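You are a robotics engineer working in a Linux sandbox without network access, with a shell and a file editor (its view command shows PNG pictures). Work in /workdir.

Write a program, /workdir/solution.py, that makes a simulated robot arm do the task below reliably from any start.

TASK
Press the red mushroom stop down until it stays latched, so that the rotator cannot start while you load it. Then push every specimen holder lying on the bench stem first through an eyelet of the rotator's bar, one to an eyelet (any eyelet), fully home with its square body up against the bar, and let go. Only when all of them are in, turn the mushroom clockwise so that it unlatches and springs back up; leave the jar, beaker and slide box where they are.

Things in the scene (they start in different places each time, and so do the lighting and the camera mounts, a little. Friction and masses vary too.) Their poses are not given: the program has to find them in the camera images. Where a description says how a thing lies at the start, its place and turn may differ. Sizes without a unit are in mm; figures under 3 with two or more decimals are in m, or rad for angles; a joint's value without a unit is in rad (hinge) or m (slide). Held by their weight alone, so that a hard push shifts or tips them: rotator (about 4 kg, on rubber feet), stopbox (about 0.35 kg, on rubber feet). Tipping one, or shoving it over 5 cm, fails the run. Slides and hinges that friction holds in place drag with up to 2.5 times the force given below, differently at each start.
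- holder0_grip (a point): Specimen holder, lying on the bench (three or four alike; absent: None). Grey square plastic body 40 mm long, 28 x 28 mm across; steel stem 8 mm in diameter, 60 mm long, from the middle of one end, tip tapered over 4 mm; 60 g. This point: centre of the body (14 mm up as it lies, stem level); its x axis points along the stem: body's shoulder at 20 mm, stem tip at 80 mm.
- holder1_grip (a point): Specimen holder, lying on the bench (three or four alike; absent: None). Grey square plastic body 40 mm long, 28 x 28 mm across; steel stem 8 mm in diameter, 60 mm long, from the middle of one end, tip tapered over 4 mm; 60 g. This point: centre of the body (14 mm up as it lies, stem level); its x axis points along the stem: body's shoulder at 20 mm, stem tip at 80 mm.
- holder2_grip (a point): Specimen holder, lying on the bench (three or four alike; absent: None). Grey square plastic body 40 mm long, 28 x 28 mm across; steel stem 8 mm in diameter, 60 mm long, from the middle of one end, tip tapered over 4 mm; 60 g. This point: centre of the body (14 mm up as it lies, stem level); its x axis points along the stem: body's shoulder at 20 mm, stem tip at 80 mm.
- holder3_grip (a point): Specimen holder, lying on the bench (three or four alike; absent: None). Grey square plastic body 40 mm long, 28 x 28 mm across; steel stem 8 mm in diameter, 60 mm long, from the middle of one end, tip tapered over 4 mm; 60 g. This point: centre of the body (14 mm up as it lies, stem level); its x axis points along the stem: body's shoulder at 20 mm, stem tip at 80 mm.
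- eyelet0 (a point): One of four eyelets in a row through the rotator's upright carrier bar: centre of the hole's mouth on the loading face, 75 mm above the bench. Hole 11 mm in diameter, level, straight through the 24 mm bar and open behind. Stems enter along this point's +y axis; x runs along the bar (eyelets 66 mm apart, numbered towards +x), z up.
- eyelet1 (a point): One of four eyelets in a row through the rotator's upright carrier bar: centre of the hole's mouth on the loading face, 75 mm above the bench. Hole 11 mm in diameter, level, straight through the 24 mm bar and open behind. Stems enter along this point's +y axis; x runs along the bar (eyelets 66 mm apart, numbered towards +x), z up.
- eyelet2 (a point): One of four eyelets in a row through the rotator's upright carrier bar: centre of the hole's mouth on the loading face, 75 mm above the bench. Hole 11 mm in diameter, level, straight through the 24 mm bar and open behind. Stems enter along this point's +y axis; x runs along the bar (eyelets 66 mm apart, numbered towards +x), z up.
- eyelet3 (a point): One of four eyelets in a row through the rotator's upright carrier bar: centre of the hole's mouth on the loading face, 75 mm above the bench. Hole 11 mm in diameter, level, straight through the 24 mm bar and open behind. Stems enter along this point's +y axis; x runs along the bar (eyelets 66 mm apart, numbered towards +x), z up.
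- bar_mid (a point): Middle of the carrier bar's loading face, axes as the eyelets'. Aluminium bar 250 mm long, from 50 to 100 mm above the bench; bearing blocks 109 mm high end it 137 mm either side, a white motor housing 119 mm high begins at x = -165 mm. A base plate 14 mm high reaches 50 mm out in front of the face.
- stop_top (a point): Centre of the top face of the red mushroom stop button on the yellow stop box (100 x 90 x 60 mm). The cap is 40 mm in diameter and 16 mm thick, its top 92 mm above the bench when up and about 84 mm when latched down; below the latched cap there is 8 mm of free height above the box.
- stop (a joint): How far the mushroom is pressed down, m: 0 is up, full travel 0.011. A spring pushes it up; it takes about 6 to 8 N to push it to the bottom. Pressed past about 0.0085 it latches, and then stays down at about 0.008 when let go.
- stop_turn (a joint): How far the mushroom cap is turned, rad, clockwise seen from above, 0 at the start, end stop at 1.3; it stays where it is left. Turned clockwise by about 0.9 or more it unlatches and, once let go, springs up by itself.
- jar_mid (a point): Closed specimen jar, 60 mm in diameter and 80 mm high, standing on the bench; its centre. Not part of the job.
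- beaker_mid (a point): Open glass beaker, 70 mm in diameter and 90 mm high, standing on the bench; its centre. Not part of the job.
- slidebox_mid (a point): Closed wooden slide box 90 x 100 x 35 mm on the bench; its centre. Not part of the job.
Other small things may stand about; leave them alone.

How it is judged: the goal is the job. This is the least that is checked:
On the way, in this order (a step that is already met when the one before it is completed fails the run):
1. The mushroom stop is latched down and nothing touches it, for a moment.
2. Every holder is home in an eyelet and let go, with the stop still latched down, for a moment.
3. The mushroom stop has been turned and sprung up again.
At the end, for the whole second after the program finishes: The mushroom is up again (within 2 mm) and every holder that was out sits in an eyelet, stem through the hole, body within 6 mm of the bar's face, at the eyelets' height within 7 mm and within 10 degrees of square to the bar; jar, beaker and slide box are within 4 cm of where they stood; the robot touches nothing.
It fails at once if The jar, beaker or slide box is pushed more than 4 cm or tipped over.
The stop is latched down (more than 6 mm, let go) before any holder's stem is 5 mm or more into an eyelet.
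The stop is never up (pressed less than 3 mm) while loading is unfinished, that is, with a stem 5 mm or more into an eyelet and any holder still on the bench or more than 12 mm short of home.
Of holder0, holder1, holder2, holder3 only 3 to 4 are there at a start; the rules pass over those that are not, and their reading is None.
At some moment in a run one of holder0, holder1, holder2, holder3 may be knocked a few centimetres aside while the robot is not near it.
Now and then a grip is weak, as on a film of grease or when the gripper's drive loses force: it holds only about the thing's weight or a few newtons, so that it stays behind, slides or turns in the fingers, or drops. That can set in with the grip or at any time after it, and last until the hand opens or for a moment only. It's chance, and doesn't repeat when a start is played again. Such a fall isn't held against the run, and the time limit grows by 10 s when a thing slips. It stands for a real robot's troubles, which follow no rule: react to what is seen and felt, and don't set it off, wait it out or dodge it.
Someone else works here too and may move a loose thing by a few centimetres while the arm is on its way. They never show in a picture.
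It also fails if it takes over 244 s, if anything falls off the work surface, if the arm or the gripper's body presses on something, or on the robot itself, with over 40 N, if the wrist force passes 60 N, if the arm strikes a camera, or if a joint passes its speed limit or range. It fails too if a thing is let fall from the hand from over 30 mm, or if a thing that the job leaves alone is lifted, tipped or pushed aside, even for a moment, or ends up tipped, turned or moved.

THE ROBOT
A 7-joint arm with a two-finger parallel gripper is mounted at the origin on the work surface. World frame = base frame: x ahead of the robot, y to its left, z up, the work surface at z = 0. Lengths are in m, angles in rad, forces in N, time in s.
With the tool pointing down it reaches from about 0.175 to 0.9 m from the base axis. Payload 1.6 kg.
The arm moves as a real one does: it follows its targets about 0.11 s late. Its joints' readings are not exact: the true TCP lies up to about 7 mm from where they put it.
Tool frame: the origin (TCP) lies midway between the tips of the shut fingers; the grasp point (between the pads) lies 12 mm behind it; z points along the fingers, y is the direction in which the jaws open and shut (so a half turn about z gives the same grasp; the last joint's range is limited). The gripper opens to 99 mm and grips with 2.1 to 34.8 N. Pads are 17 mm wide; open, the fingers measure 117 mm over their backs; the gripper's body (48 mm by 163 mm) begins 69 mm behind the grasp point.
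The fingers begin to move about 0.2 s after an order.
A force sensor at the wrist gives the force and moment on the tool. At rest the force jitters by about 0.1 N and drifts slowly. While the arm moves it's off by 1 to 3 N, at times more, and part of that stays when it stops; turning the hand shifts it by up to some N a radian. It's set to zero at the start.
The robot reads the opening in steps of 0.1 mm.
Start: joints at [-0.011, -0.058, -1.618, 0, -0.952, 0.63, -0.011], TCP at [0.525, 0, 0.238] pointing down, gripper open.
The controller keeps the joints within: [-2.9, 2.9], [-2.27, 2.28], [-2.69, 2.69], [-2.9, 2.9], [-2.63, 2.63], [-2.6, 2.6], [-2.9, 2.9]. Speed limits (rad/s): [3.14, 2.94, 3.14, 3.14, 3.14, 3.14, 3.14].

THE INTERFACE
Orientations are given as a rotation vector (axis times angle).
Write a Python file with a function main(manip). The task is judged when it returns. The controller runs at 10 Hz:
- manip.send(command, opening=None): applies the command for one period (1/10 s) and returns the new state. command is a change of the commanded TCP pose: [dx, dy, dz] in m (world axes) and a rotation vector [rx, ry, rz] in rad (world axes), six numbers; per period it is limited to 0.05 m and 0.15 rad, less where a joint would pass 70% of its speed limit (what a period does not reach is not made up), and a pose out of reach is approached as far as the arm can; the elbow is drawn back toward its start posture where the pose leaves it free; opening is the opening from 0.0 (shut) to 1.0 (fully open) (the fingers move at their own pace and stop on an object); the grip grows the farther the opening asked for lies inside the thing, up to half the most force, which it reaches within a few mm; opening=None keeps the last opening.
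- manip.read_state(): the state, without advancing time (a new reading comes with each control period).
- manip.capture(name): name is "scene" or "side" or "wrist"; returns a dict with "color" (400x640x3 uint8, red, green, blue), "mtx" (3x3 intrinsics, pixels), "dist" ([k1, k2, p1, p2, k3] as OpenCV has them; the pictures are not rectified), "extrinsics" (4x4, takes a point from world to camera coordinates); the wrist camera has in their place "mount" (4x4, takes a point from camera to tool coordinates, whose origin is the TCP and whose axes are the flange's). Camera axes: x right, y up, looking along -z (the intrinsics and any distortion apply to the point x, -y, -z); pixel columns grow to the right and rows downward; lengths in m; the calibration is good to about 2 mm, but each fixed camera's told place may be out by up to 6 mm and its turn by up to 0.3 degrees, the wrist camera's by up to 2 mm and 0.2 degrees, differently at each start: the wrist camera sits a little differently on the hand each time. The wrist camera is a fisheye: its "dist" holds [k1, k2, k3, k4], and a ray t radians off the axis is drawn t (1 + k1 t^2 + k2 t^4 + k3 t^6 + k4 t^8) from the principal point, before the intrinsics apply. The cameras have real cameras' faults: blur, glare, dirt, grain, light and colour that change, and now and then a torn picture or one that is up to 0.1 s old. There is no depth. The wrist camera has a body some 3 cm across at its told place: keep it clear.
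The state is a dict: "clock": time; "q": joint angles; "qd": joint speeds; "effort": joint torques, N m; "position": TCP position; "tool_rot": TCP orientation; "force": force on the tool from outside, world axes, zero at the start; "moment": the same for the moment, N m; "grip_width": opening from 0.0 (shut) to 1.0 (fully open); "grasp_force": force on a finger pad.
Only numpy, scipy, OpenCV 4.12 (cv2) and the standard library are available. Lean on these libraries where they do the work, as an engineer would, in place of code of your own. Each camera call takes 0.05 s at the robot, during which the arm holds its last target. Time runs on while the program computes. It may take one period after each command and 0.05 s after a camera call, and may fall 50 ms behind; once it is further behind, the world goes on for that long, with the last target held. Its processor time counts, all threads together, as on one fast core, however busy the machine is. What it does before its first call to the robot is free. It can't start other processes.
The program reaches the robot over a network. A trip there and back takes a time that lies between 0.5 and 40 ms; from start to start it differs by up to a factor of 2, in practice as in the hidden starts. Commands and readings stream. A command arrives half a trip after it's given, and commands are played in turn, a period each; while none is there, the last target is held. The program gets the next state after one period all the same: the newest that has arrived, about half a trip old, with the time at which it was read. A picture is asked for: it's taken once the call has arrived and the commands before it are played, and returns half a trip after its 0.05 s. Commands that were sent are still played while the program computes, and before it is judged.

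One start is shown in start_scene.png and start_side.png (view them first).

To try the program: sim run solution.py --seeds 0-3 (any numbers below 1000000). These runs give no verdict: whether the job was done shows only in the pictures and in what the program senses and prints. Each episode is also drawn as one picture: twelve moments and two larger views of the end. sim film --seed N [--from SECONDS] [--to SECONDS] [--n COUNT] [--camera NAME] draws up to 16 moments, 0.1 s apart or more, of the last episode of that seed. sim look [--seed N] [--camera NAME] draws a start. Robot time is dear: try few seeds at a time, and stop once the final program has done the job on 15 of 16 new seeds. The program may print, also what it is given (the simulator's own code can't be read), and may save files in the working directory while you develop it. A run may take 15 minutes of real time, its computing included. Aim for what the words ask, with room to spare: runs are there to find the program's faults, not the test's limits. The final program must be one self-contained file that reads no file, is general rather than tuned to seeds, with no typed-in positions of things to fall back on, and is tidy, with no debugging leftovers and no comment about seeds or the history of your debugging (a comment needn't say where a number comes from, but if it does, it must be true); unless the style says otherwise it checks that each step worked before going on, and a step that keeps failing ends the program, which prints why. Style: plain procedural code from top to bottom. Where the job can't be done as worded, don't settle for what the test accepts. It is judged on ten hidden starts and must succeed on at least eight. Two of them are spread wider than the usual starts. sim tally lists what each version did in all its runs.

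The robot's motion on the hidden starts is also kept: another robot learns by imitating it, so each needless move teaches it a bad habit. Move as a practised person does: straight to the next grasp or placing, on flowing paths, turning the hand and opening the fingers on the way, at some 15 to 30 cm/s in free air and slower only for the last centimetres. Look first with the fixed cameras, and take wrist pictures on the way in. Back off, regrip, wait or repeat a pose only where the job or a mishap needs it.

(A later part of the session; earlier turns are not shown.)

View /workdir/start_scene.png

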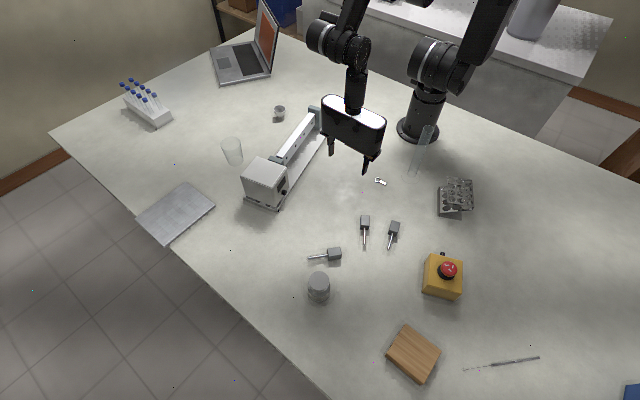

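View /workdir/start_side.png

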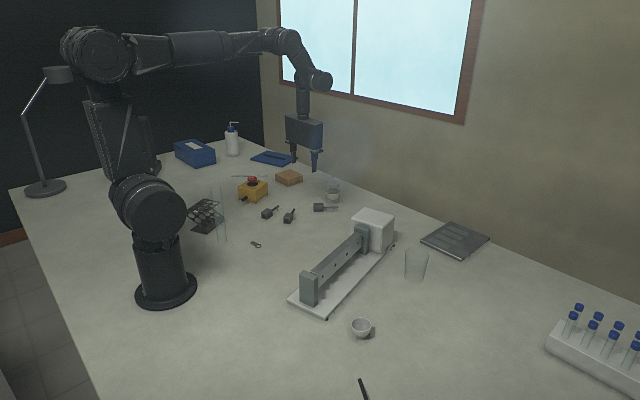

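```bash
cd /workdir; cat > u.py <<'E'
import pickle,cv2,numpy as np
from scipy.spatial.transform import Rotation as Rot
def mk(c,s):
    K=c['mtx']
    if 'mount' in c:
        T=np.eye(4);T[:3,:3]=Rot.from_rotvec(s['tool_rot']).as_matrix();T[:3,3]=s['position']
        E=np.linalg.inv(T@c['mount'])
        m=cv2.fisheye.initUndistortRectifyMap(K,c['dist'],np.eye(3),K,(640,400),cv2.CV_32FC1)
    else:
        E=c['extrinsics'];m=cv2.initUndistortRectifyMap(K,c['dist'],None,K,(640,400),cv2.CV_32FC1)
    return cv2.remap(c['color'],*m,cv2.INTER_LINEAR),K@np.diag([1,-1,-1.])@E[:3]
def ortho(im,P,z,r=0.002):
    A=np.array([[0,-r,0.9],[-r,0,0.55],[0,0,z],[0,0,1]])
    return cv2.warpPerspective(im,P@A,(int(1.1/r),int(0.85/r)),flags=cv2.INTER_CUBIC|cv2.WARP_INVERSE_MAP)
def br(im): return np.clip(im*(170/np.percentile(im,75)),0,255).astype(np.uint8)
def mos(L,n,f):
    L=list(L)
    while len(L)%n:L.append(L[0]*0)
    cv2.imwrite(f'pics/{f}.png',np.vstack([np.hstack(L[i:i+n]) for i in range(0,len(L),n)])[...,::-1])
def load(i): return pickle.load(open(f'd/s{i}.pkl','rb'))
E
python3 -c "
from u import *
L=[]
for i in (0,1,5,11,12,20):
    d=load(i)
    for n in ('scene','side','wrist'):
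        im,P=mk(d[n][0],d['s']);o=ortho(br(im),P,0.0)
        for k in range(1,9): cv2.line(o,(0,k*50),(8,k*50),(255,0,0));cv2.putText(o,'%.1f'%(0.9-k/10),(10,k*50+4),0,0.4,(255,0,0))
        for k in range(11): cv2.line(o,(25+k*50,0),(25+k*50,8),(255,0,0))
        L.append(o)
mos(L[:12],3,'a')
mos([br(load(i)['wrist'][k]['color']) for i in (1,5) for k in (0,1,2)]+[br(load(i)['wrist'][0]['color']) for i in range(12,21)],3,'b')
print([[int(np.median(load(i)['wrist'][k]['color'])) for k in range(3)] for i in range(24)])
"
```

View /workdir/pics/a.png

View /workdir/pics/b.png

```text
[[119, 117, 116], [14, 15, 15], [109, 109, 109], [53, 54, 53], [108, 109, 111], [14, 14, 14], [140, 147, 138], [63, 60, 58], [92, 92, 92], [107, 107, 107], [139, 139, 139], [136, 131, 140], [17, 14, 16], [115, 117, 119], [86, 86, 86], [155, 158, 157], [114, 113, 114], [29, 29, 29], [25, 25, 25], [23, 23, 23], [15, 15, 14], [14, 14, 14], [15, 15, 15], [192, 197, 192]]
```

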